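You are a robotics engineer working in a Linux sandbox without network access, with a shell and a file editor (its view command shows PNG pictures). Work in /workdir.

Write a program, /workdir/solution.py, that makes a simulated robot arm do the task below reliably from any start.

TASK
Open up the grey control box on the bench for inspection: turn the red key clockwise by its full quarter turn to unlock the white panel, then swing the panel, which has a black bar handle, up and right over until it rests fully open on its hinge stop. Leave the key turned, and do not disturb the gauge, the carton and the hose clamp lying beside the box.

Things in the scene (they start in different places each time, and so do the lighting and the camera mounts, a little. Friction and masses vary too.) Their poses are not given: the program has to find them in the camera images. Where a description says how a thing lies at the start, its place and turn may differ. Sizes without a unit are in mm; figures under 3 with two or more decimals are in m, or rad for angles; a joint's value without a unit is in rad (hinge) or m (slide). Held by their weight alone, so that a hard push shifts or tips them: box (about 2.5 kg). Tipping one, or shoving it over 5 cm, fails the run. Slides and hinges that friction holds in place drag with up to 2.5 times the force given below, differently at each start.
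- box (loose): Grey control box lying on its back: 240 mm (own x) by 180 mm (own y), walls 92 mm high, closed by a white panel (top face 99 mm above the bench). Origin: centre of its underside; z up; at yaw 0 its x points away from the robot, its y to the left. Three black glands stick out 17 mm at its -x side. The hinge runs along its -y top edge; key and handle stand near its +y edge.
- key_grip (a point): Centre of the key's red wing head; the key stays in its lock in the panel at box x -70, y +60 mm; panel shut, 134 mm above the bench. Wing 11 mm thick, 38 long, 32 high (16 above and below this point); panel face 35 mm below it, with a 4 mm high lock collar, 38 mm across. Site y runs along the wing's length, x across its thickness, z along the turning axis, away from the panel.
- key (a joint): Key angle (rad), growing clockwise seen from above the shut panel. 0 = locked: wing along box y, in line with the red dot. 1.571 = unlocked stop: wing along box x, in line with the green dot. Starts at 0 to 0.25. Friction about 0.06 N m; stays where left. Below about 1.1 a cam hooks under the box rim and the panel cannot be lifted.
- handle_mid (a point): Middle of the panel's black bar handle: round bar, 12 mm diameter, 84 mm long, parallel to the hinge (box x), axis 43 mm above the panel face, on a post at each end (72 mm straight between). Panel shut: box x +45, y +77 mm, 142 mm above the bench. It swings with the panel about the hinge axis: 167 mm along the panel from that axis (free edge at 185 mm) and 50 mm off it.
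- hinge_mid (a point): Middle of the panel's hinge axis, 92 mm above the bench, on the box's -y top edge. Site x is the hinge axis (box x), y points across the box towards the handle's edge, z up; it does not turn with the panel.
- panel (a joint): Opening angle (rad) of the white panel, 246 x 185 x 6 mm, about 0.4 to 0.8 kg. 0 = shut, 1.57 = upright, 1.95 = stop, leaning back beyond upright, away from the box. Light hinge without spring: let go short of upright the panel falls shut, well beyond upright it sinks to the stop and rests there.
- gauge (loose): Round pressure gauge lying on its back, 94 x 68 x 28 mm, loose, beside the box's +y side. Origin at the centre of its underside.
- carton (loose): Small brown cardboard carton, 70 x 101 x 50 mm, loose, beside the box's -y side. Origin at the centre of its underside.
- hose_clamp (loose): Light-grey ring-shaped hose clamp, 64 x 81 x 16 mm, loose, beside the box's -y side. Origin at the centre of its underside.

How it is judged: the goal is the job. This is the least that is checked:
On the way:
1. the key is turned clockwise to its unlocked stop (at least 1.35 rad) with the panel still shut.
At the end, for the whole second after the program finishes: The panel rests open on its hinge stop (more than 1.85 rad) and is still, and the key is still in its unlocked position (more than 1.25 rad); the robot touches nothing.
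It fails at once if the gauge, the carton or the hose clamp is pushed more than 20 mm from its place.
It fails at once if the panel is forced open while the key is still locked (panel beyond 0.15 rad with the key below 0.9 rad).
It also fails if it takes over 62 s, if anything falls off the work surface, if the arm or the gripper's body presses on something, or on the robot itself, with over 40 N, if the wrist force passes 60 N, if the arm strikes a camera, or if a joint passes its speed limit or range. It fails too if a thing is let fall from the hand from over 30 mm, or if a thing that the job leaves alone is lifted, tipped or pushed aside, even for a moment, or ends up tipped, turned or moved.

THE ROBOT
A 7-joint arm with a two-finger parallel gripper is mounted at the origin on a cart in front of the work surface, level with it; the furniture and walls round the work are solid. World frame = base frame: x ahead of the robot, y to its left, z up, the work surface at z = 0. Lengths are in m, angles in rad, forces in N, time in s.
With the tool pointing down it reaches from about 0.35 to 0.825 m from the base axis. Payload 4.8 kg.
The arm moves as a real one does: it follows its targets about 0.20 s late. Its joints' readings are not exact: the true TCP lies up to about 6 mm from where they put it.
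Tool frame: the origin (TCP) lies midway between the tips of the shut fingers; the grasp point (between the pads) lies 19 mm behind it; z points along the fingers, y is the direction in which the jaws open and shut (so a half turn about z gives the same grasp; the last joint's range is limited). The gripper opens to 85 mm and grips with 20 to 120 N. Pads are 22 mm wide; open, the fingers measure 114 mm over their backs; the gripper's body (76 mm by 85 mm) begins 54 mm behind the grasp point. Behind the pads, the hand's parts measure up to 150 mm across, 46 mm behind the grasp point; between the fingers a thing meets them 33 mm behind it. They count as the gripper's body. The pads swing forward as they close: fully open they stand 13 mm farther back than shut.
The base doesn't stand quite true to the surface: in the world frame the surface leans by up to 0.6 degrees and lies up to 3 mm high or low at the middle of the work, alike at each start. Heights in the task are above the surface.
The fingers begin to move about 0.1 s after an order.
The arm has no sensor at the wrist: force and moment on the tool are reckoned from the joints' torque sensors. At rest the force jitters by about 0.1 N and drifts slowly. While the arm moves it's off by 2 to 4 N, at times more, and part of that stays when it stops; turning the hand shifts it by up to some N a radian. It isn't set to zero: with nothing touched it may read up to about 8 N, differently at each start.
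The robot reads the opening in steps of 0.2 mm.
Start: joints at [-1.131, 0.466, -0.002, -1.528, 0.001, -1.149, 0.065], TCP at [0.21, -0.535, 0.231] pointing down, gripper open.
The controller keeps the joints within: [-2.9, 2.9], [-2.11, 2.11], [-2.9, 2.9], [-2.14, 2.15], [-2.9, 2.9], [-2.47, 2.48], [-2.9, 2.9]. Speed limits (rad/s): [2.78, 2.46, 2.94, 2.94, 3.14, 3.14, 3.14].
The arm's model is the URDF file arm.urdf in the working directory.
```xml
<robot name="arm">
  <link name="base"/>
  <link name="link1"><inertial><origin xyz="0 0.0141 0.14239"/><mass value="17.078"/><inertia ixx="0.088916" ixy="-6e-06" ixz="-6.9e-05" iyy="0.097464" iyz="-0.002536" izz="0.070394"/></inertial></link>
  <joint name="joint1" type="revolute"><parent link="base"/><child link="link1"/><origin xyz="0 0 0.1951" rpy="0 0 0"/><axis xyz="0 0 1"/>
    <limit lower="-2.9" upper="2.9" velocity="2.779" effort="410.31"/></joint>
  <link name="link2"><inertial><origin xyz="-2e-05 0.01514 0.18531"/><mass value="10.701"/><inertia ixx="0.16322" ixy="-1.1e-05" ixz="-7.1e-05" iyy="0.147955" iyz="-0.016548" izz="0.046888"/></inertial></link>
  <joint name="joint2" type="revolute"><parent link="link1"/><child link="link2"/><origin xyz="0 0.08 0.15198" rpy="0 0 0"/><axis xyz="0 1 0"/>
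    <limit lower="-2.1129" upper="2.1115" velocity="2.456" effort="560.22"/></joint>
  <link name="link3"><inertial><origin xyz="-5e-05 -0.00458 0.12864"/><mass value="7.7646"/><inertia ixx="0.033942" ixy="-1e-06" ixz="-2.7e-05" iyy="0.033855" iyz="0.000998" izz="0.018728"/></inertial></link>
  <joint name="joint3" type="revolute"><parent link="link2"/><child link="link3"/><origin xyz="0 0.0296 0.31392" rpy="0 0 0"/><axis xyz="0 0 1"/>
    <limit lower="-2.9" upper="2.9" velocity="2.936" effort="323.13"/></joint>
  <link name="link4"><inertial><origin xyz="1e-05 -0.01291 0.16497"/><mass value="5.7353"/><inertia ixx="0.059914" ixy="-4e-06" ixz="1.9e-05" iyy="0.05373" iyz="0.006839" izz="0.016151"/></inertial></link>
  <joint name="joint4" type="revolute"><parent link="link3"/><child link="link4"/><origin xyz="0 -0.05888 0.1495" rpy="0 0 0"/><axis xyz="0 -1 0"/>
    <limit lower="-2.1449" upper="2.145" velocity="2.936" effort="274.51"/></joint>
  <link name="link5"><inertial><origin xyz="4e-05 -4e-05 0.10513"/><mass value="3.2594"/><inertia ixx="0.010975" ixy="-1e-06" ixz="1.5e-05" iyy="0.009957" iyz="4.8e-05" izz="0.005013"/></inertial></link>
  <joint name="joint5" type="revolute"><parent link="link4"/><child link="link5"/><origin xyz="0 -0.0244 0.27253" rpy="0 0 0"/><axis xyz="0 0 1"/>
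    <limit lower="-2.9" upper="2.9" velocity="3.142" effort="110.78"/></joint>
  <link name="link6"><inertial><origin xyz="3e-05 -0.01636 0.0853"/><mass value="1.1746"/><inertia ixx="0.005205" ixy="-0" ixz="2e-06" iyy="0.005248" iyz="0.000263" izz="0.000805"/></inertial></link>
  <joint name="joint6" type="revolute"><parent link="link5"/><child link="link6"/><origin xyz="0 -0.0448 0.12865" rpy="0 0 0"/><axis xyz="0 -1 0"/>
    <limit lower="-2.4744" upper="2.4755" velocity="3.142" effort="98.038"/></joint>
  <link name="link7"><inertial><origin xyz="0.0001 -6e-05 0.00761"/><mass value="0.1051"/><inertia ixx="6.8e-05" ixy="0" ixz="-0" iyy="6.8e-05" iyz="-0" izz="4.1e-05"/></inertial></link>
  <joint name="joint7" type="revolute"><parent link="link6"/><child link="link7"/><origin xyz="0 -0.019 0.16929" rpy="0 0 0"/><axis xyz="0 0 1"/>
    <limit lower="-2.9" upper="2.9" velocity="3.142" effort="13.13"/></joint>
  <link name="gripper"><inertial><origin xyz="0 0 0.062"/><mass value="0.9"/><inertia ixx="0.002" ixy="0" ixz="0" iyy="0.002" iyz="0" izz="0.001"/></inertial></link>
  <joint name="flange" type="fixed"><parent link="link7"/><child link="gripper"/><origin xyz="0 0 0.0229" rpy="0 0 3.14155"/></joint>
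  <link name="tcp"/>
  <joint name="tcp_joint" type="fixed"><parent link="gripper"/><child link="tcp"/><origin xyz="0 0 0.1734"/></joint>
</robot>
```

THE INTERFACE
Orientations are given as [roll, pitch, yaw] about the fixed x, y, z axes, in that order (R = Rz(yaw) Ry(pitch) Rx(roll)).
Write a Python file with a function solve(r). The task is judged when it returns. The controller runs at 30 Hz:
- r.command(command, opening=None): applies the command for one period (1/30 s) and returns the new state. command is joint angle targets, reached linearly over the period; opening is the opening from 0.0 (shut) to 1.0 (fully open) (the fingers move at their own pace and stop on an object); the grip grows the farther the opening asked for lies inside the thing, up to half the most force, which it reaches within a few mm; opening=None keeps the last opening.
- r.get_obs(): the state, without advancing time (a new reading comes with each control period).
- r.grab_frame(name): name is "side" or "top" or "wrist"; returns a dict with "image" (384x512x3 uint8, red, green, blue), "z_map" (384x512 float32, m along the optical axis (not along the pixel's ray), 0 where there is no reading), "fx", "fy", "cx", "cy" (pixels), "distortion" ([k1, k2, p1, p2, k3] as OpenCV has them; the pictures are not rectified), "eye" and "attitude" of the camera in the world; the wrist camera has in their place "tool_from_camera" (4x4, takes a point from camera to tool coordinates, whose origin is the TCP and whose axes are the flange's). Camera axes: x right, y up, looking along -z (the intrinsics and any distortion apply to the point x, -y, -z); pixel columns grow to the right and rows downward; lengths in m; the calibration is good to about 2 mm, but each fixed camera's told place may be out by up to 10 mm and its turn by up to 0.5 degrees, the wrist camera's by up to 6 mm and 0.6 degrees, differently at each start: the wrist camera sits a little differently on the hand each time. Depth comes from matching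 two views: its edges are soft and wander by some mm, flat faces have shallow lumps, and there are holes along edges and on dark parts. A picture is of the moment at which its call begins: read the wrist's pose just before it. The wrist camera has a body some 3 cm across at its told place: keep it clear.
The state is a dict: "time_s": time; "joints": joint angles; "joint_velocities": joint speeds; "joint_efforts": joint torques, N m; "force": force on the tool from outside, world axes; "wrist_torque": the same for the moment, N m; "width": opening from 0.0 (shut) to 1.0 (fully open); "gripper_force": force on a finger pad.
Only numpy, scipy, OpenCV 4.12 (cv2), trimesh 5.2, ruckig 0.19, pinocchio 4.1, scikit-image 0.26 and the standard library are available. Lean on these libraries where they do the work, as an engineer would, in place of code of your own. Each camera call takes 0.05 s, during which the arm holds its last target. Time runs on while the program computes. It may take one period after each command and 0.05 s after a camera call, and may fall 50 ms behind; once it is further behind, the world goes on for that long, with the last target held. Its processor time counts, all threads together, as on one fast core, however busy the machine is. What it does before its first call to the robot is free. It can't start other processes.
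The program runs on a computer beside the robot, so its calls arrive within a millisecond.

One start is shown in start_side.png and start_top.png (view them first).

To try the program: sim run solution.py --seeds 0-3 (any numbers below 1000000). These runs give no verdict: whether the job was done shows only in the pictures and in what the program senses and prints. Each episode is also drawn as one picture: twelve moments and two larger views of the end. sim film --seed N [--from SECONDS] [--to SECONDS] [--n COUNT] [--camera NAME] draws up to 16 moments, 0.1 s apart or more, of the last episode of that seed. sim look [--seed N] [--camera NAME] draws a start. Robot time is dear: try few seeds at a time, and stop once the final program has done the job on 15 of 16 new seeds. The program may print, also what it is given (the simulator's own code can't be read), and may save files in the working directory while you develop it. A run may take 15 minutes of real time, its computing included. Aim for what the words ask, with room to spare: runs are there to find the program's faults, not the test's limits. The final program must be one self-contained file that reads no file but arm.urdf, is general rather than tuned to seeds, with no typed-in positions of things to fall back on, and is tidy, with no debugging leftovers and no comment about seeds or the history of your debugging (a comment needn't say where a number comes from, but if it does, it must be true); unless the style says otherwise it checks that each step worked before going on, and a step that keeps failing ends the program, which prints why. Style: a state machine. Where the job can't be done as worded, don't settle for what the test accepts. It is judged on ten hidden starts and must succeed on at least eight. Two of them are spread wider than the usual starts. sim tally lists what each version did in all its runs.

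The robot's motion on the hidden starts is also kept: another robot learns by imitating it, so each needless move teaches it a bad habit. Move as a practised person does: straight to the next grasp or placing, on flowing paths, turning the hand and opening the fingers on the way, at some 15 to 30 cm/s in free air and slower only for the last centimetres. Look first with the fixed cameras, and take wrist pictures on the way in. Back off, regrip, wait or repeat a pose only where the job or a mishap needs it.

View /workdir/start_side.png

View /workdir/start_top.png

```bash
cd /workdir; ls -la; sim --help; sim run --help; sim look --help; sim film --help; nproc; python -V
```

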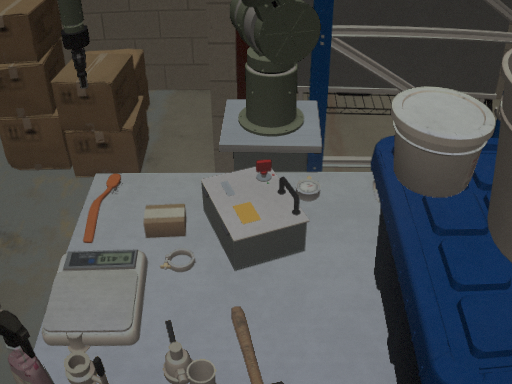

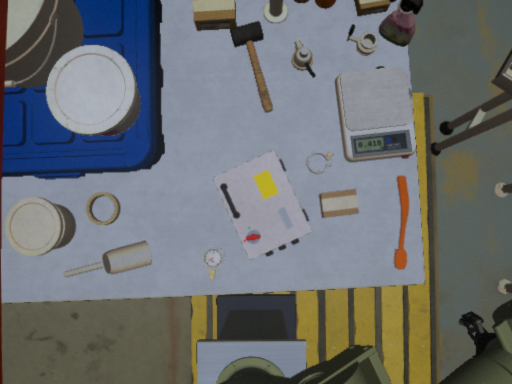

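```text
total 548
drwxr-xr-x  3 agent agent   4096 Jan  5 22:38 .
drwxr-xr-x 23 root  root    4096 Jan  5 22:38 ..
-rw-r--r--  1 agent agent   3493 Jan  1  1970 arm.urdf
drwxr-xr-x  2 agent agent   4096 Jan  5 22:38 pics
-rw-r--r--  1 agent agent 282297 Jan  1  1970 start_side.png
-rw-r--r--  1 agent agent 260550 Jan  1  1970 start_top.png
usage: sim [-h] {run,look,film,tally} ...

positional arguments:
  {run,look,film,tally}

options:
  -h, --help            show this help message and exit
usage: sim run [-h] [--seeds SEEDS] [--film] program

positional arguments:
  program

options:
  -h, --help     show this help message and exit
  --seeds SEEDS
  --film
usage: sim look [-h] [--seed SEED] [--camera CAMERA]

options:
  -h, --help       show this help message and exit
  --seed SEED
  --camera CAMERA
usage: sim film [-h] [--seed SEED] [--from START] [--to STOP] [--n N]
                [--camera CAMERA]

options:
  -h, --help       show this help message and exit
  --seed SEED
  --from START
  --to STOP
  --n N
  --camera CAMERA
4
Python 3.13.15
```

```bash
cd /workdir; for s in 1 2 3 4 5 6 7 8; do sim look --seed $s --camera top; done; sim look --seed 1 --camera wrist; ls pics; sim tally
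cat > cap.py <<'E'
import pickle,time,numpy as np,os
def solve(r):
    d={n:r.grab_frame(n) for n in ('top','side','wrist')}
    d['obs']=r.get_obs()
    k=0
    while os.path.exists(f'cap{k}.pkl'):k+=1
    pickle.dump(d,open(f'cap{k}.pkl','wb'))
    print(k,os.getcwd())
    for n in ('top','side','wrist'):
        print(n,{a:b for a,b in d[n].items() if a not in('image','z_map')})
    print(d['obs'])
E
sim run cap.py --seeds 0
```

```text
picture: /workdir/pics/look_1.png
picture: /workdir/pics/look_2.png
picture: /workdir/pics/look_3.png
picture: /workdir/pics/look_4.png
picture: /workdir/pics/look_5.png
picture: /workdir/pics/look_6.png
picture: /workdir/pics/look_7.png
picture: /workdir/pics/look_8.png
picture: /workdir/pics/look_9.png
look_1.png
look_2.png
look_3.png
look_4.png
look_5.png
look_6.png
look_7.png
look_8.png
look_9.png
no runs yet
seed 0: ran (1.45 s)
  peaks (forces smoothed over 0.04 s; joint_speed as a share of its limit): {'wrist_N': 0.04, 'joint_speed': 0.0}
  printed:
    0 /workdir
    top {'fx': 486.5535437592512, 'fy': 486.5535437592512, 'cx': 252.2057991112756, 'cy': 200.82359213729416, 'distortion': array([-0.08177626,  0.        ,  0.        ,  0.        ,  0.        ]), 'eye': array([ 0.47763673, -0.0070524 ,  1.41994069]), 'attitude': array([ 0.06324286, -0.00457307, -1.57097161])}
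    side {'fx': 555.0167786974389, 'fy': 555.0167786974389, 'cx': 258.37996010322786, 'cy': 189.30065586066314, 'distortion': array([-0.26229108,  0.        ,  0.        ,  0.        ,  0.        ]), 'eye': array([1.56011611, 0.00855989, 0.92753579]), 'attitude': array([0.89865012, 0.01350471, 1.61102552])}
    wrist {'fx': 389.1254006360996, 'fy': 389.1254006360996, 'cx': 256.400430745112, 'cy': 188.23858015300223, 'distortion': array([-0.1338709,  0.       ,  0.       ,  0.       ,  0.       ]), 'tool_from_camera': array([[-2.18739006e-05,  9.64150888e-01,  2.65354601e-01,
             6.70870914e-02],
           [ 9.99999841e-01,  1.70601253e-04, -5.37437270e-04,
             2.36615629e-02],
           [-5.63440449e-04,  2.65354547e-01, -9.64150739e-01,
            -1.42607748e-01],
           [ 0.00000000e+00,  0.00000000e+00,  0.00000000e+00,
             1.00000000e+00]])}
    {'time_s': 0.15, 'joints': array([-1.13060485e+00,  4.66227019e-01, -1.52698362e-03, -1.52818605e+00,
            8.61451981e-04, -1.14869471e+00,  6.46028245e-02]), 'joint_velocities': array([-0.00268377, -0.0012883 ,  0.00028371, -0.00133814,  0.00077542,
           -0.00129082,  0.00192302]), 'joint_efforts': array([-1.61858342e+00, -7.53108204e+01, -6.15155235e+00,  2.82002282e+01,
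           -2.04070767e+00,  1.35947100e-01,  5.86649743e-02]), 'force': array([ 1.95548668,  1.41713881, -2.16950197]), 'wrist_torque': array([ 0.2190793 , -0.24950597,  0.06048866]), 'gripper_force': 0.0, 'width': 0.9993442622950818}
1 run
```

```bash
cd /workdir; ls . pics; python -c "
import cv2,numpy as np
im=[cv2.imread(f'pics/look_{i}.png') for i in range(1,10)]
print([i.shape for i in im])
im=[cv2.resize(i,(512,384)) for i in im]
cv2.imwrite('m.png',np.vstack([np.hstack(im[i:i+3]) for i in (0,3,6)]))"
```

View /workdir/m.png

```text
.:
arm.urdf
cap.py
cap0.pkl
pics
start_side.png
start_top.png

pics:
look_1.png
look_2.png
look_3.png
look_4.png
look_5.png
look_6.png
look_7.png
look_8.png
look_9.png
[(384, 512, 3), (384, 512, 3), (384, 512, 3), (384, 512, 3), (384, 512, 3), (384, 512, 3), (384, 512, 3), (384, 512, 3), (384, 512, 3)]
```

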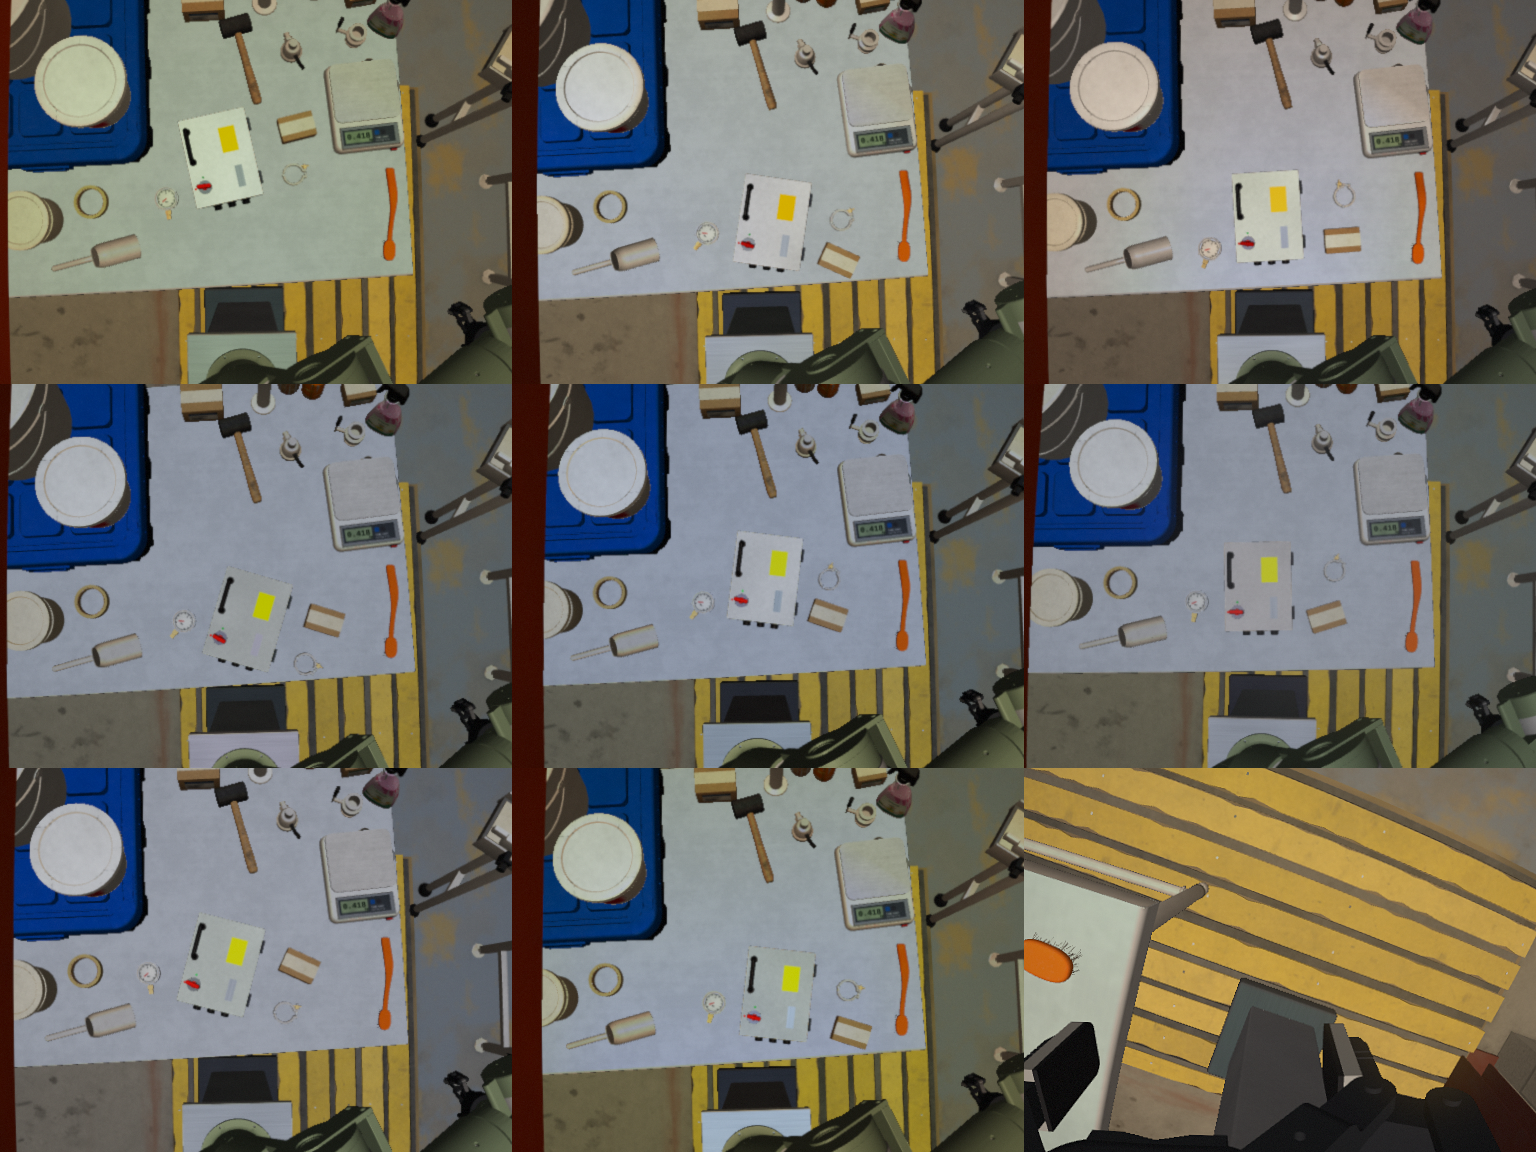

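```bash
cd /workdir; cat > dev.py <<'E'
import pickle,numpy as np,cv2,pinocchio as pin
from scipy.spatial.transform import Rotation as Ro
np.set_printoptions(precision=4,suppress=True,linewidth=160)
M=pin.buildModelFromUrdf('arm.urdf');D=M.createData();F=M.getFrameId('tcp')
def fk(q):
    pin.framesForwardKinematics(M,D,np.array(q));return D.oMf[F].homogeneous.copy()
def rays(f):
    K=np.array([[f['fx'],0,f['cx']],[0,f['fy'],f['cy']],[0,0,1]])
    u,v=np.meshgrid(np.arange(512.),np.arange(384.))
    p=cv2.undistortPoints(np.stack([u,v],-1).reshape(-1,1,2),K,f['distortion']).reshape(384,512,2)
    return np.dstack([p[...,0],-p[...,1],-np.ones((384,512))])
def pose(f):
    T=np.eye(4);T[:3,:3]=Ro.from_euler('xyz',f['attitude']).as_matrix();T[:3,3]=f['eye'];return T
def cloud(f,T):
    z=f['z_map'].astype(float).copy();z[z==0]=np.nan
    return (rays(f)*z[...,None])@T[:3,:3].T+T[:3,3]
def col(z,a,b):
    c=cv2.applyColorMap((np.clip(np.nan_to_num((z-a)/(b-a)),0,1)*255).astype('u1'),cv2.COLORMAP_TURBO);c[~np.isfinite(z)]=0;return c
E
python -c "
from dev import *
d=pickle.load(open('cap0.pkl','rb'))
print(fk(d['obs']['joints']))
a=[];b=[]
for n in ('top','side','wrist'):
    f=d[n];P=cloud(f,pose(f) if n!='wrist' else f['tool_from_camera'])
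    a.append(f['image'][...,::-1]);b.append(col(P[...,2],-.02,.2) if n!='wrist' else col(P[...,2],-.1,.05))
    if n=='top':
        for uv in [(92,90),(140,90),(150,150),(100,160),(30,30),(40,225),(375,110),(400,20),(260,205),(200,200),(320,260),(252,237),(229,200),(470,110),(3,200)]: print(uv,P[uv[1],uv[0]])
cv2.imwrite('m.png',np.vstack([np.hstack(a),np.hstack(b)]))
"
```

View /workdir/m.png

```text
[[ 0.3653 -0.9309 -0.0006  0.2098]
 [-0.9309 -0.3653  0.0014 -0.5348]
 [-0.0015 -0.     -1.      0.2306]
 [ 0.      0.      0.      1.    ]]
(92, 90) [0.7607 0.3103 0.4705]
(140, 90) [0.7739 0.2239 0.4229]
(150, 150) [0.6621 0.2197 0.3302]
(100, 160) [0.6393 0.3332 0.3324]
(30, 30) [0.6039 0.1316 1.1289]
(40, 225) [0.494  0.5499 0.1466]
(375, 110) [ 0.824  -0.3645  0.0606]
(400, 20) [ 1.0467 -0.4122  0.1663]
(260, 205) [ 0.5499 -0.0343  0.0996]
(200, 200) [0.5699 0.1392 0.0003]
(320, 260) [ 0.3955 -0.2096  0.0096]
(252, 237) [ 0.4631 -0.0125  0.0969]
(229, 200) [ 0.5701  0.0544 -0.0023]
(470, 110) [ 1.068  -1.0826 -0.8739]
(3, 200) [0.495  0.1315 1.153 ]
```

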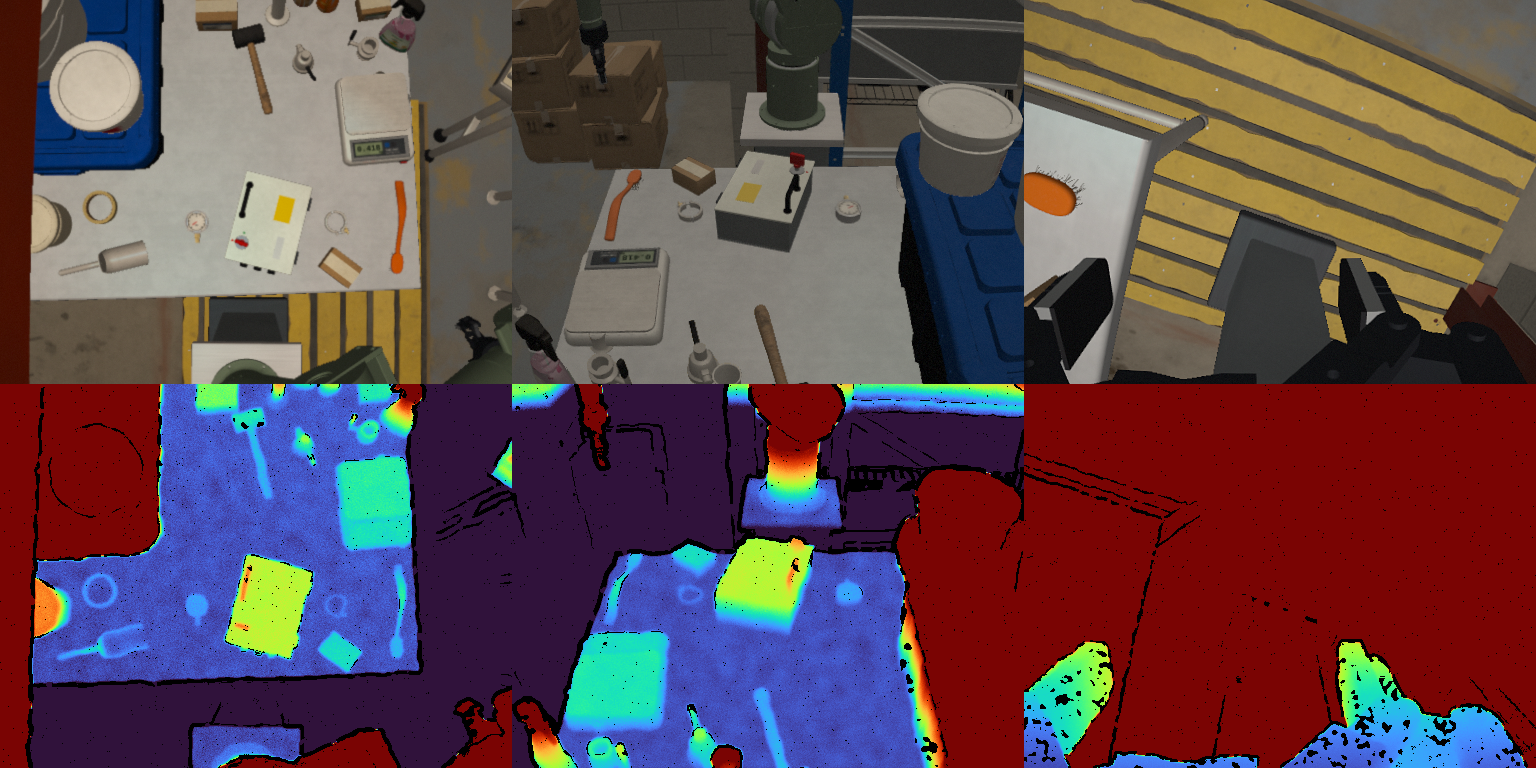

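```bash
cd /workdir; mkdir -p looks; for s in $(seq 0 59); do p=$(sim look --seed $s --camera top | awk '{print $2}'); mv $p looks/$s.png; done
cat > survey.py <<'E'
from dev import *
d=pickle.load(open('cap0.pkl','rb'));f=d['top'];R=rays(f);T=pose(f)
sift=cv2.SIFT_create();k0,d0=sift.detectAndCompute(cv2.cvtColor(f['image'],cv2.COLOR_RGB2GRAY),None)
out=[]
for s in range(60):
    im=cv2.imread(f'looks/{s}.png');k,de=sift.detectAndCompute(cv2.cvtColor(im,cv2.COLOR_BGR2GRAY),None)
    m=cv2.BFMatcher(crossCheck=True).match(de,d0)
    H,_=cv2.findHomography(np.float32([k[a.queryIdx].pt for a in m]),np.float32([k0[a.trainIdx].pt for a in m]),cv2.RANSAC,2)
    w=cv2.warpPerspective(im,H,(512,384)).astype(float);b,g,r=w[...,0],w[...,1],w[...,2]
    roi=np.zeros((384,512),bool);roi[90:285,165:350]=1
    def at(m,z):
        v,u=np.nonzero(m&roi);ray=T[:3,:3]@R[int(np.median(v)),int(np.median(u))];return (T[:3,3]+ray*(z-T[2,3])/ray[2])[:2]
    key=at((r>2.2*g)&(r>2*b)&(r>70),.14);lab=at((g>2.5*b)&(g>110),.1)
    out.append([s,*key,np.degrees(np.arctan2(*(lab-key)[::-1]))+40])
o=np.array(out);print(o[np.argsort(o[:,1]+o[:,2])]);print(o.min(0),o.max(0))
E
python survey.py
```

```text
[[ 45.       0.4531  -0.036   -3.3741]
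 [ 33.       0.4662  -0.0439 -13.2235]
 [ 25.       0.4609  -0.0334  -0.9943]
 [  8.       0.4295   0.0007  -6.2071]
 [ 16.       0.4766  -0.0413 -16.6643]
 [ 48.       0.4452   0.0112  10.0806]
 [  2.       0.4295   0.027   -8.9538]
 [ 44.       0.4426   0.0217  24.1548]
 [  0.       0.4505   0.0165 -12.6507]
 [ 31.       0.5029  -0.0255  -0.3961]
 [ 22.       0.4531   0.0244  10.3042]
 [ 50.       0.4557   0.0322  19.9688]
 [ 58.       0.4924  -0.0019 -19.9765]
 [ 53.       0.4347   0.0558  10.1759]
 [ 11.       0.4688   0.0244 -20.0669]
 [  4.       0.4347   0.0584 -15.4501]
 [ 20.       0.44     0.0532   6.6978]
 [  3.       0.4321   0.0637   3.5105]
 [ 36.       0.4504   0.048   -5.5209]
 [ 34.       0.4609   0.0401   5.8178]
 [ 41.       0.4295   0.0742  20.7694]
 [ 43.       0.4478   0.0716   9.9363]
 [ 51.       0.4819   0.0375 -10.6194]
 [ 38.       0.4557   0.0716  22.8693]
 [ 57.       0.4373   0.0978  10.1851]
 [ 10.       0.4452   0.0899  -7.4039]
 [ 24.       0.4295   0.1083  14.5669]
 [ 17.       0.4662   0.0743  11.9788]
 [ 39.       0.4452   0.1031   6.4404]
 [ 18.       0.4504   0.0978 -11.9387]
 [ 47.       0.5556  -0.0071 -24.4569]
 [  6.       0.474    0.0769   2.7309]
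 [ 35.       0.4766   0.0769  27.1616]
 [  5.       0.516    0.0376  -6.5024]
 [ 37.       0.4766   0.0796  11.1751]
 [ 29.       0.5609   0.0113 -10.8166]
 [ 56.       0.5029   0.0718 -10.0825]
 [ 28.       0.5529   0.0219 -23.8177]
 [ 46.       0.4897   0.0954 -17.4939]
 [ 40.       0.5266   0.0587 -21.527 ]
 [ 14.       0.5477   0.0403 -13.7067]
 [ 54.       0.4897   0.1112   6.3003]
 [ 21.       0.4924   0.1086 -12.0527]
 [ 49.       0.5318   0.0719  17.7596]
 [ 15.       0.4792   0.1269 -19.2192]
 [  7.       0.5029   0.1112 -14.2669]
 [ 12.       0.5582   0.0562 -24.9666]
 [ 55.       0.5029   0.1165 -17.1922]
 [ 19.       0.5239   0.1087 -12.5524]
 [ 27.       0.5266   0.1114  -4.1284]
 [ 52.       0.4923   0.1533 -10.1691]
 [ 32.       0.5029   0.1429  -2.5307]
 [ 26.       0.5582   0.0878  16.1555]
 [  9.       0.59     0.0589  27.8866]
 [ 30.       0.5371   0.1193  10.663 ]
 [ 42.       0.5767   0.0826  10.9065]
 [  1.       0.5767   0.0905  13.9227]
 [ 13.       0.5582   0.1168  -6.7709]
 [ 59.       0.5529   0.13    -4.4328]
 [ 23.       0.545    0.1484   1.7972]]
[  0.       0.4295  -0.0439 -24.9666] [59.      0.59    0.1533 27.8866]
```

```bash
cd /workdir; python -c "
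from dev import *
d=pickle.load(open('cap0.pkl','rb'))
ims=[]
for n in ('top','side'):
    f=d[n];P=cloud(f,pose(f)).reshape(-1,3);P=P[np.isfinite(P[:,0])];P=P[(P[:,2]<1.0)];P=P[np.argsort(P[:,2])]
    H=np.full((200,200),np.nan);i=((1.1-P[:,0])/.005).astype(int);j=((.5-P[:,1])/.005).astype(int);m=(i>=0)&(i<200)&(j>=0)&(j<200);H[i[m],j[m]]=P[m,2]
    c=cv2.resize(col(H,-.05,.6),(600,600),interpolation=0)
    for k in range(0,600,60):c[k]=255;c[:,k]=255
    ims.append(c)
    for z in np.arange(.05,.55,.05):
        s=''
        for x in np.arange(.55,.9,.05):
            m=(P[:,0]>x)&(P[:,0]<x+.05)&(P[:,2]>z)&(P[:,2]<z+.05)&(P[:,1]>.12)
            s+=' %.3f'%(np.sort(P[m,1])[2] if m.sum()>3 else 9)
        print(n,'z %.2f'%z,s)
l=cv2.resize(cv2.imread('looks/23.png')[:300,:300],(600,600))
cv2.imwrite('m.png',np.hstack(ims+[l]))
"
```

View /workdir/m.png

```text
top z 0.05  9.000 0.413 0.252 0.242 0.247 0.249 0.249
top z 0.10  0.534 0.319 0.246 0.238 0.242 0.246 9.000
top z 0.15  0.559 9.000 9.000 9.000 0.231 9.000 9.000
top z 0.20  9.000 0.361 9.000 9.000 0.226 9.000 9.000
top z 0.25  9.000 0.230 0.211 0.213 0.215 0.216 0.213
top z 0.30  9.000 0.223 0.210 0.211 0.213 0.213 0.210
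top z 0.35  9.000 9.000 0.284 0.232 0.229 0.229 0.254
top z 0.40  9.000 9.000 0.267 0.224 0.219 0.233 0.270
top z 0.45  9.000 9.000 0.247 0.219 0.213 0.223 0.269
top z 0.50  9.000 9.000 9.000 9.000 9.000 0.375 0.347
side z 0.05  9.000 9.000 0.248 0.245 0.254 0.256 0.252
side z 0.10  9.000 9.000 9.000 0.244 0.247 0.251 0.248
side z 0.15  9.000 0.257 0.244 0.239 0.242 0.245 0.245
side z 0.20  9.000 9.000 0.238 0.234 0.231 0.237 0.240
side z 0.25  9.000 9.000 0.214 0.214 0.220 0.215 0.216
side z 0.30  0.258 0.225 0.212 0.213 0.215 0.214 0.214
side z 0.35  9.000 9.000 0.245 0.236 0.232 0.241 0.372
side z 0.40  9.000 0.384 9.000 0.224 0.223 0.235 0.367
side z 0.45  9.000 9.000 0.246 0.222 0.217 0.225 0.282
side z 0.50  9.000 9.000 9.000 9.000 9.000 9.000 9.000
```

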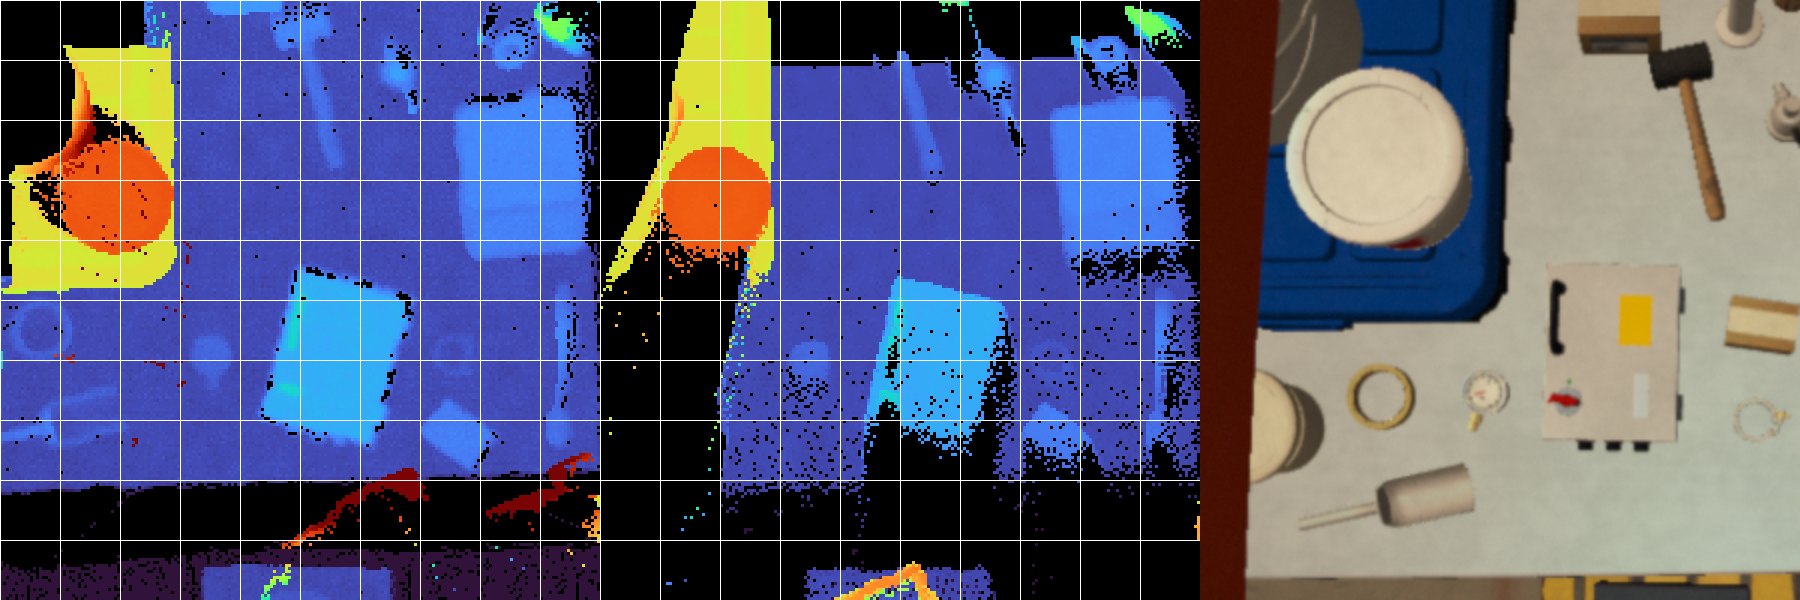

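```bash
cd /workdir; cat > cap2.py <<'E'
import pickle,os,sys
sys.path.insert(0,'/workdir')
E
cat dev.py >> cap2.py; cat >> cap2.py <<'E'
from scipy import ndimage
def ik(T,q):
    q=q.copy()
    for _ in range(4):
        C=fk(q);e=np.r_[T[:3,3]-C[:3,3],pin.log3(T[:3,:3]@C[:3,:3].T)]
        J=pin.computeFrameJacobian(M,D,q,F,pin.LOCAL_WORLD_ALIGNED);J[:,2]=0
        q+=J.T@np.linalg.solve(J@J.T+1e-6*np.eye(6),e)
    return q
def solve(r):
    out={'top':r.grab_frame('top'),'w':[],'log':[]}
    f=out['top'];P=cloud(f,pose(f));im=f['image'].astype(float)
    red=(im[...,0]>2.2*im[...,1])&(im[...,0]>2*im[...,2])&(im[...,0]>60)&(P[...,2]>.09)&(P[...,2]<.17)&(P[...,0]<.8)
    key=np.median(P[red],0)
    lab,n=ndimage.label((P[...,2]>.075)&(P[...,2]<.17));m=lab==np.bincount(lab[red]).argmax()
    c,s,a=cv2.minAreaRect(P[m][:,:2].astype('f4'));a=np.radians(a)+(np.pi/2 if s[0]<s[1] else 0);a=(a+np.pi/2)%np.pi-np.pi/2
    print(key,c,s,a)
    o=r.get_obs();q=np.array(o['joints']);T0=fk(q);y0=np.arctan2(T0[1,0],T0[0,0])
    def H(p,y):
        T=np.eye(4);T[:3,:3]=Ro.from_euler('xyz',[np.pi,0,y]).as_matrix();T[:3,3]=p;return T
    g=np.r_[key[:2],.175];cp=np.array([T0[:3,3],g+[0,-.05,.17],g+[0,0,.1],g])
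    def snap():
        o=r.get_obs();out['w'].append((o,r.grab_frame('wrist')))
    def go(T,op):
        nonlocal q
        q=ik(T,q);out['log'].append((q,r.command(q,op)))
    N=110
    for i in range(N):
        t=(i+1)/N;s=t*t*(3-2*t);p=np.array([(1-s)**3,3*s*(1-s)**2,3*s*s*(1-s),s**3])@cp
        u=min(1,s/.8);u=1-(1-u)**2
        go(H(p,y0+u*(a+np.pi/2-y0)),.55)
        if i in(62,74,86):snap()
    for i in range(10):go(H(g,a+np.pi/2),.55)
    snap();out['side']=r.grab_frame('side')
    for k in range(2):
        for i in range(36):
            t=min(1,(i+1)/28);go(H(g,a+np.pi/2-np.pi/2*(k+t*t*(3-2*t))),.55)
        snap()
    k=0
    while os.path.exists(f'hov{k}.pkl'):k+=1
    pickle.dump(out,open(f'hov{k}.pkl','wb'))
E
sim run cap2.py --seeds 4-6; python -c "
from dev import *
d=pickle.load(open('hov0.pkl','rb'))
a=[f['image'][...,::-1] for o,f in d['w']]
b=[col(cloud(f,fk(o['joints'])@f['tool_from_camera'])[...,2],.08,.2) for o,f in d['w']]
for o,f in d['w']:print(fk(o['joints'])[:3,3],o['width'],o['time_s'])
for k in range(3):print(pickle.load(open(f'hov{k}.pkl','rb'))['w'][0][1]['tool_from_camera'])
cv2.imwrite('m.png',np.vstack([np.hstack(a[:3]),np.hstack(b[:3]),np.hstack([a[3],a[4],d['side']['image'][...,::-1]])]))
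"
```

View /workdir/m.png

```text
seed 4: ran (8.1 s)
  peaks (forces smoothed over 0.04 s; joint_speed as a share of its limit): {'wrist_N': 0.91, 'joint_speed': 0.76}
  printed:
    [0.4246 0.0592 0.1295] (0.4712274670600891, -0.018237993121147156) (0.18715833127498627, 0.24381297826766968) -0.3210688368071901
seed 5: ran (8.1 s)
  peaks (forces smoothed over 0.04 s; joint_speed as a share of its limit): {'wrist_N': 0.92, 'joint_speed': 0.76}
  printed:
    [0.5072 0.0375 0.1283] (0.5713891386985779, -0.03622859716415405) (0.1889658421278, 0.24674877524375916) -0.15642742452852954
seed 6: ran (8.1 s)
  peaks (forces smoothed over 0.04 s; joint_speed as a share of its limit): {'wrist_N': 0.93, 'joint_speed': 0.76}
  printed:
    [0.459  0.0704 0.1409] (0.5332652926445007, 0.011992879211902618) (0.25182658433914185, 0.19189442694187164) 0.056006881096800853
seed 4 drawn, picture: /workdir/pics/film_4_4.png
seed 5 drawn, picture: /workdir/pics/film_4_5.png
seed 6 drawn, picture: /workdir/pics/film_4_6.png
3 run
[ 0.3958 -0.0212  0.2799] 0.5508196721311475 2.15
[0.4179 0.0306 0.2556] 0.5508196721311475 2.6
[0.4244 0.0526 0.2235] 0.5508196721311475 3.05
[0.4247 0.0593 0.1752] 0.5508196721311475 4.2
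[0.4246 0.0593 0.1752] 0.5508196721311475 5.5
[0.4246 0.0593 0.1752] 0.5508196721311475 6.75
[[-0.      0.9642  0.2654  0.0671]
 [ 1.      0.0002 -0.0005  0.0237]
 [-0.0006  0.2654 -0.9642 -0.1426]
 [ 0.      0.      0.      1.    ]]
[[-0.      0.9642  0.2654  0.0671]
 [ 1.      0.0002 -0.0005  0.0237]
 [-0.0006  0.2654 -0.9642 -0.1426]
 [ 0.      0.      0.      1.    ]]
[[-0.      0.9642  0.2654  0.0671]
 [ 1.      0.0002 -0.0005  0.0237]
 [-0.0006  0.2654 -0.9642 -0.1426]
 [ 0.      0.      0.      1.    ]]
```

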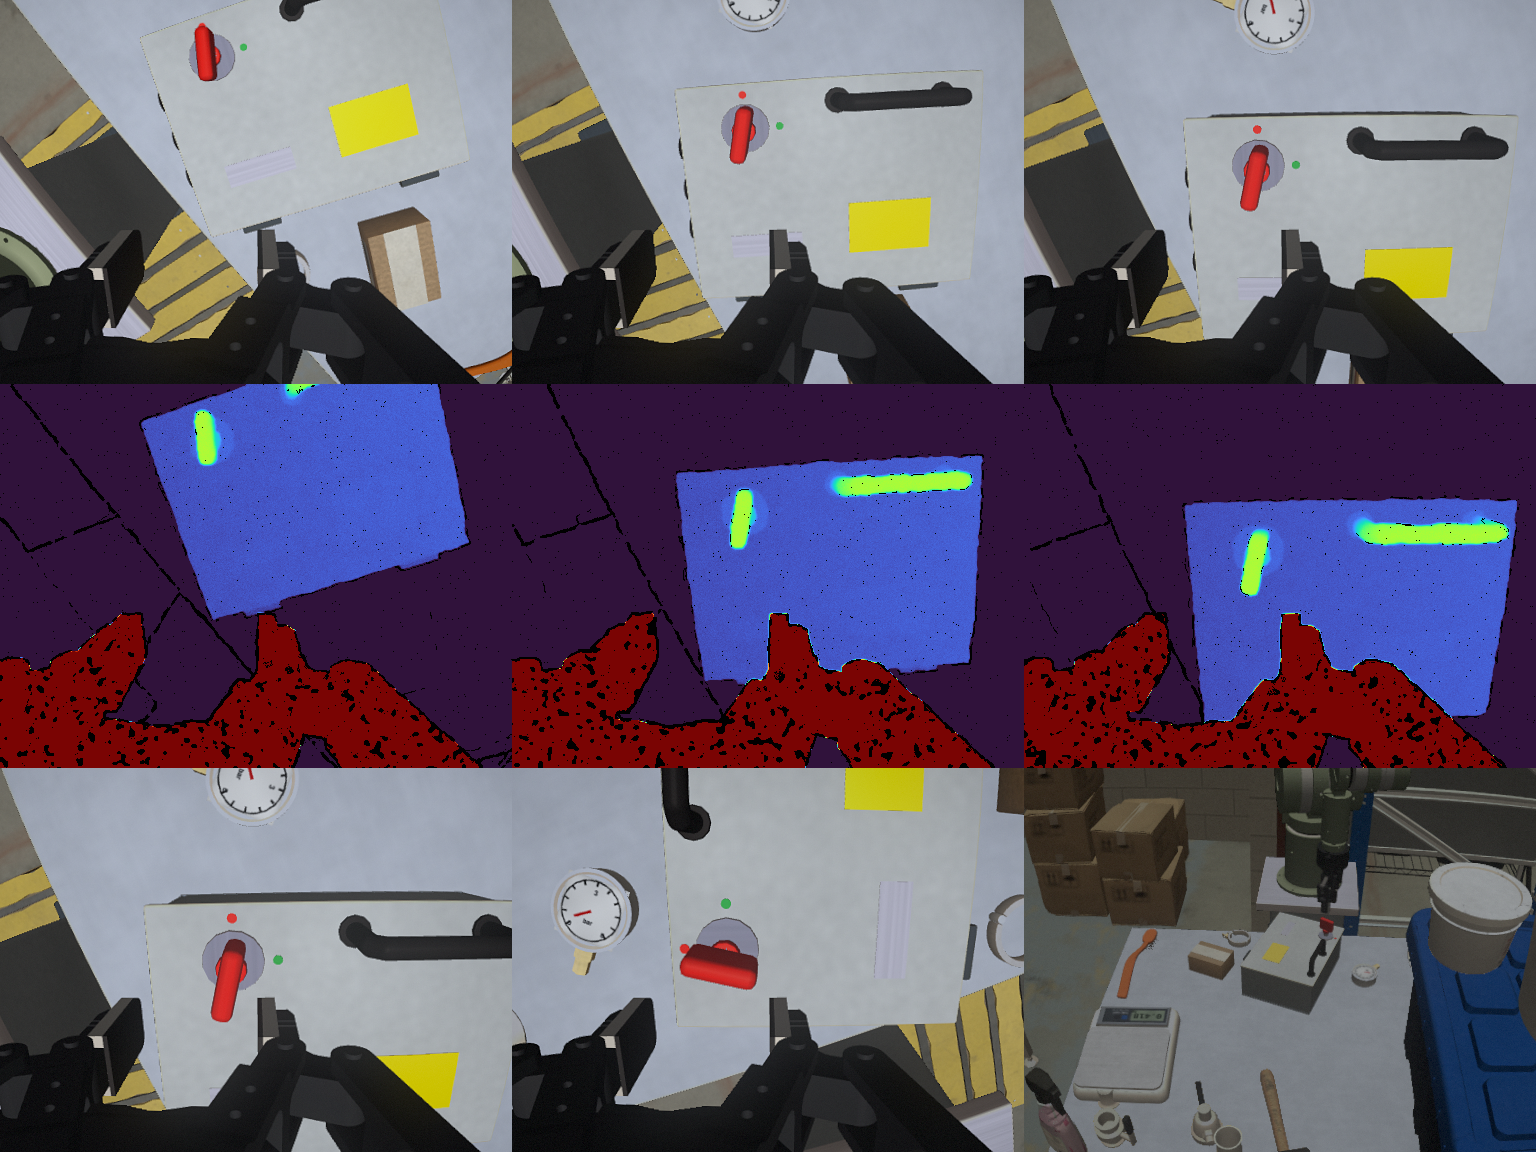

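```bash
cd /workdir; cat > an.py <<'E'
from dev import *
from scipy import ndimage
rows=[]
for k in range(3):
    d=pickle.load(open(f'hov{k}.pkl','rb'));print('---',k,[round(d['w'][0][1][a],1) for a in('fx','cx','cy')])
    G=[];Ts=[]
    for o,f in d['w']:
        Tt=fk(o['joints']);T=Tt@f['tool_from_camera'];P=cloud(f,T);im=f['image'].astype(float);R=rays(f)@T[:3,:3].T
        m=abs(P[...,2]-.1)<.015
        for _ in range(3):
            c=P[m].mean(0);n=np.linalg.svd(P[m]-c,full_matrices=False)[2][2];n*=np.sign(n[2]);h=(P-c)@n;m=abs(h)<.002
        def on(mask,hh): r=R[mask];return T[:3,3]+r*(((c-T[:3,3])@n+hh)/(r@n))[:,None]
        r_,g,b=im.transpose(2,0,1)
        gm=(g>1.5*r_)&(g>1.3*b)&(abs(h)<.005)&(g>50);red=(r_>1.8*g)&(r_>1.8*b)&(r_>50)
        gp=on(gm,0).mean(0) if gm.any() else np.zeros(3)
        rd=red&(abs(h)<.002);rp=np.median(on(rd,0),0) if rd.any() else np.zeros(3)
        w=red&(h>.044)&(h<.06);W=P[w];cc,s,a=cv2.minAreaRect(W[:,:2].astype('f4'));v=np.linalg.svd(W[:,:2]-W[:,:2].mean(0),full_matrices=False)[2][0]
        bar=(~red)&(h>.04)&(h<.055)&(np.linalg.norm(P[...,:2]-cc,axis=-1)>.08);B=P[bar]
        bv=np.linalg.svd(B[:,:2]-B[:,:2].mean(0),full_matrices=False)[2][0] if len(B)>5 else [1,0]
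        print('n',n[:2],'green',gp*1e3,'rg %.1f'%(1e3*np.linalg.norm(gp-rp)),'wing',np.array(cc)*1e3,np.round(np.array(s)*1e3,1),'top %.1f'%(1e3*np.percentile(h[w],80)),'ang %.3f bar %.3f'%(np.arctan(-v[0]/v[1]),np.arctan(bv[1]/bv[0])),'d %.1f'%(1e3*np.linalg.norm(gp[:2]-cc)))
        G.append(gp);Ts.append(Tt)
    A=np.vstack([np.c_[-T[:2,:2],np.eye(2)] for T,g in zip(Ts[3:],G[3:]) if g.any()]);x=np.linalg.lstsq(A,np.concatenate([g[:2] for g in G[3:] if g.any()]))[0];print('correction xy',x*1e3)
    print(np.array([g[:2]+T[:2,:2]@x[:2]-x[2:] for g,T in zip(G,Ts)]).T*1e3)
    for o,f in d['w'][:4]:
        Q=cloud(f,f['tool_from_camera']);s=''
        for sg in(-1,1):
            m=(Q[...,2]>-.03)&(Q[...,2]<.008)&(Q[...,1]*sg>0);s+=str(np.round(Q[m].mean(0)*1e3,1))
        print(s)
    f=d['w'][2][1];Q=cloud(f,f['tool_from_camera'])
    rows.append(np.hstack([cv2.resize(x[215:345,70:330],None,fx=3.5,fy=3.5,interpolation=0) for x in((255*(f['image'][...,::-1]/255.)**.55).astype('u1'),col(Q[...,2],-.05,.02))]))
cv2.imwrite('m.png',np.vstack(rows))
E
python an.py
```

View /workdir/m.png

```text
--- 0 [389.1, 256.4, 188.2]
n [-0.0117  0.002 ] green [460.6116  50.1801  91.5432] rg 38.6 wing [434.7248  58.2277] [36.4 11. ] top 51.2 ang -0.521 bar 0.407 d 27.1
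n [-0.0116  0.0021] green [460.6103  50.5293  91.3167] rg 37.5 wing [434.7068  58.937 ] [38.1 10.7] top 51.1 ang -0.523 bar -0.043 d 27.2
n [-0.0117  0.0024] green [460.6086  50.4635  91.2102] rg 37.6 wing [434.3864  58.5974] [38.1 10. ] top 51.2 ang -0.529 bar -0.227 d 27.5
n [-0.0118  0.0023] green [460.253   50.2955  91.1801] rg 37.5 wing [433.7627  58.1286] [38.6 10.4] top 51.2 ang -0.528 bar -0.210 d 27.6
n [-0.0123 -0.0029] green [460.1642  49.5123  91.1246] rg 37.7 wing [433.705   57.4291] [37.7 11.8] top 51.0 ang -0.529 bar 0.287 d 27.6
n [-0.0171 -0.0022] green [459.3268  49.5949  91.2769] rg 38.9 wing [432.7282  57.5924] [38.8 10.9] top 51.1 ang -0.556 bar -0.623 d 27.8
correction xy [ -0.4797  -0.3252 459.7929  49.9548]
[[ 0.2782  0.3396  0.3559  0.      0.0116 -0.0116]
 [ 0.0162  0.2467  0.1559 -0.0117  0.0119 -0.0001]]
[  3.6 -25.7 -16.1][  8.   32.8 -17.7]
[  3.7 -25.6 -16.8][  7.4  32.7 -17.2]
[  3.5 -25.4 -16.9][  8.3  31.3 -17.5]
[  3.5 -25.6 -16.1][  7.1  33.  -16.8]
--- 1 [389.1, 256.4, 188.2]
n [-0.0163  0.0017] green [544.2087  37.5173  94.7745] rg 39.6 wing [516.9777  41.0948] [37.2 10.5] top 51.0 ang -0.255 bar -0.677 d 27.5
n [-0.0161  0.0006] green [542.9483  38.772   94.3821] rg 37.4 wing [516.093   42.4344] [37.3 10.8] top 51.1 ang -0.255 bar 0.319 d 27.1
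n [-0.0159  0.0007] green [542.339   38.8445  94.1464] rg 37.7 wing [514.9376  42.9157] [38.4 11. ] top 51.1 ang -0.270 bar -0.021 d 27.7
n [-0.0162  0.0004] green [541.859   38.6851  94.0076] rg 37.5 wing [514.3571  42.2069] [38.3 11.1] top 51.1 ang -0.251 bar -0.130 d 27.7
n [-0.0152  0.0017] green [542.9114  32.3186  93.9775] rg 37.6 wing [515.5029  35.9374] [36.8 12.3] top 51.0 ang -0.261 bar 0.486 d 27.6
n [-0.0138  0.0013] green [536.4928  31.0038  93.9173] rg 39.3 wing [508.8794  34.6218] [38.4 10.8] top 51.1 ang -0.268 bar -0.305 d 27.8
correction xy [ -4.1682  -2.0627 539.1213  34.892 ]
[[ 1.3878  0.9339  0.5333  0.0504 -0.0483 -0.0022]
 [-0.1927  0.2388  0.1549 -0.0026  0.0527 -0.0501]]
[  6.5 -24.5 -17.1][ 10.1  33.9 -18.1]
[  6.3 -24.7 -17.1][  9.7  34.1 -17.7]
[  7.5 -24.4 -17.8][  9.6  34.1 -18.2]
[  7.1 -24.5 -17.1][ 10.   33.4 -17.5]
--- 2 [389.1, 256.4, 188.2]
n [-0.0113  0.0026] green [495.6554  75.2037 101.0836] rg 40.0 wing [468.2077  73.7768] [36.4 10.2] top 51.2 ang 0.006 bar -0.684 d 27.5
n [-0.0118  0.003 ] green [495.8592  76.107  100.845 ] rg 37.5 wing [468.3329  74.8091] [10.1 36.8] top 51.1 ang -0.011 bar 0.289 d 27.6
n [-0.0122  0.0033] green [495.717   76.2777 100.7031] rg 37.7 wing [468.5447  74.7668] [37.9 10.7] top 51.0 ang -0.010 bar 0.319 d 27.2
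n [-0.0121  0.0033] green [495.4737  76.1007 100.5858] rg 37.4 wing [468.2911  75.2652] [10.8 38. ] top 51.0 ang -0.009 bar 0.082 d 27.2
n [-0.0114 -0.003 ] green [492.8386  74.6128 100.5945] rg 37.6 wing [465.3041  73.1166] [36.8 12.2] top 51.0 ang -0.007 bar 0.162 d 27.6
n [-0.0176 -0.003 ] green [491.3394  77.3249 100.7809] rg 46.0 wing [463.3916  75.908 ] [11.1 39.1] top 51.0 ang -0.005 bar -0.243 d 28.0
correction xy [  0.7379  -2.0355 493.4171  76.7182]
[[ 0.4781  0.4102  0.2261 -0.0168  0.0114  0.0054]
 [-0.2539  0.1363  0.1815  0.0056 -0.0223  0.0167]]
[  2.  -24.2 -20.1][  6.1  33.8 -20.6]
[  1.7 -24.1 -20.2][  6.1  33.6 -20.1]
[  2.1 -24.2 -19.5][  5.6  33.8 -20.5]
[  1.9 -24.1 -19.7][  5.7  33.3 -20. ]
```

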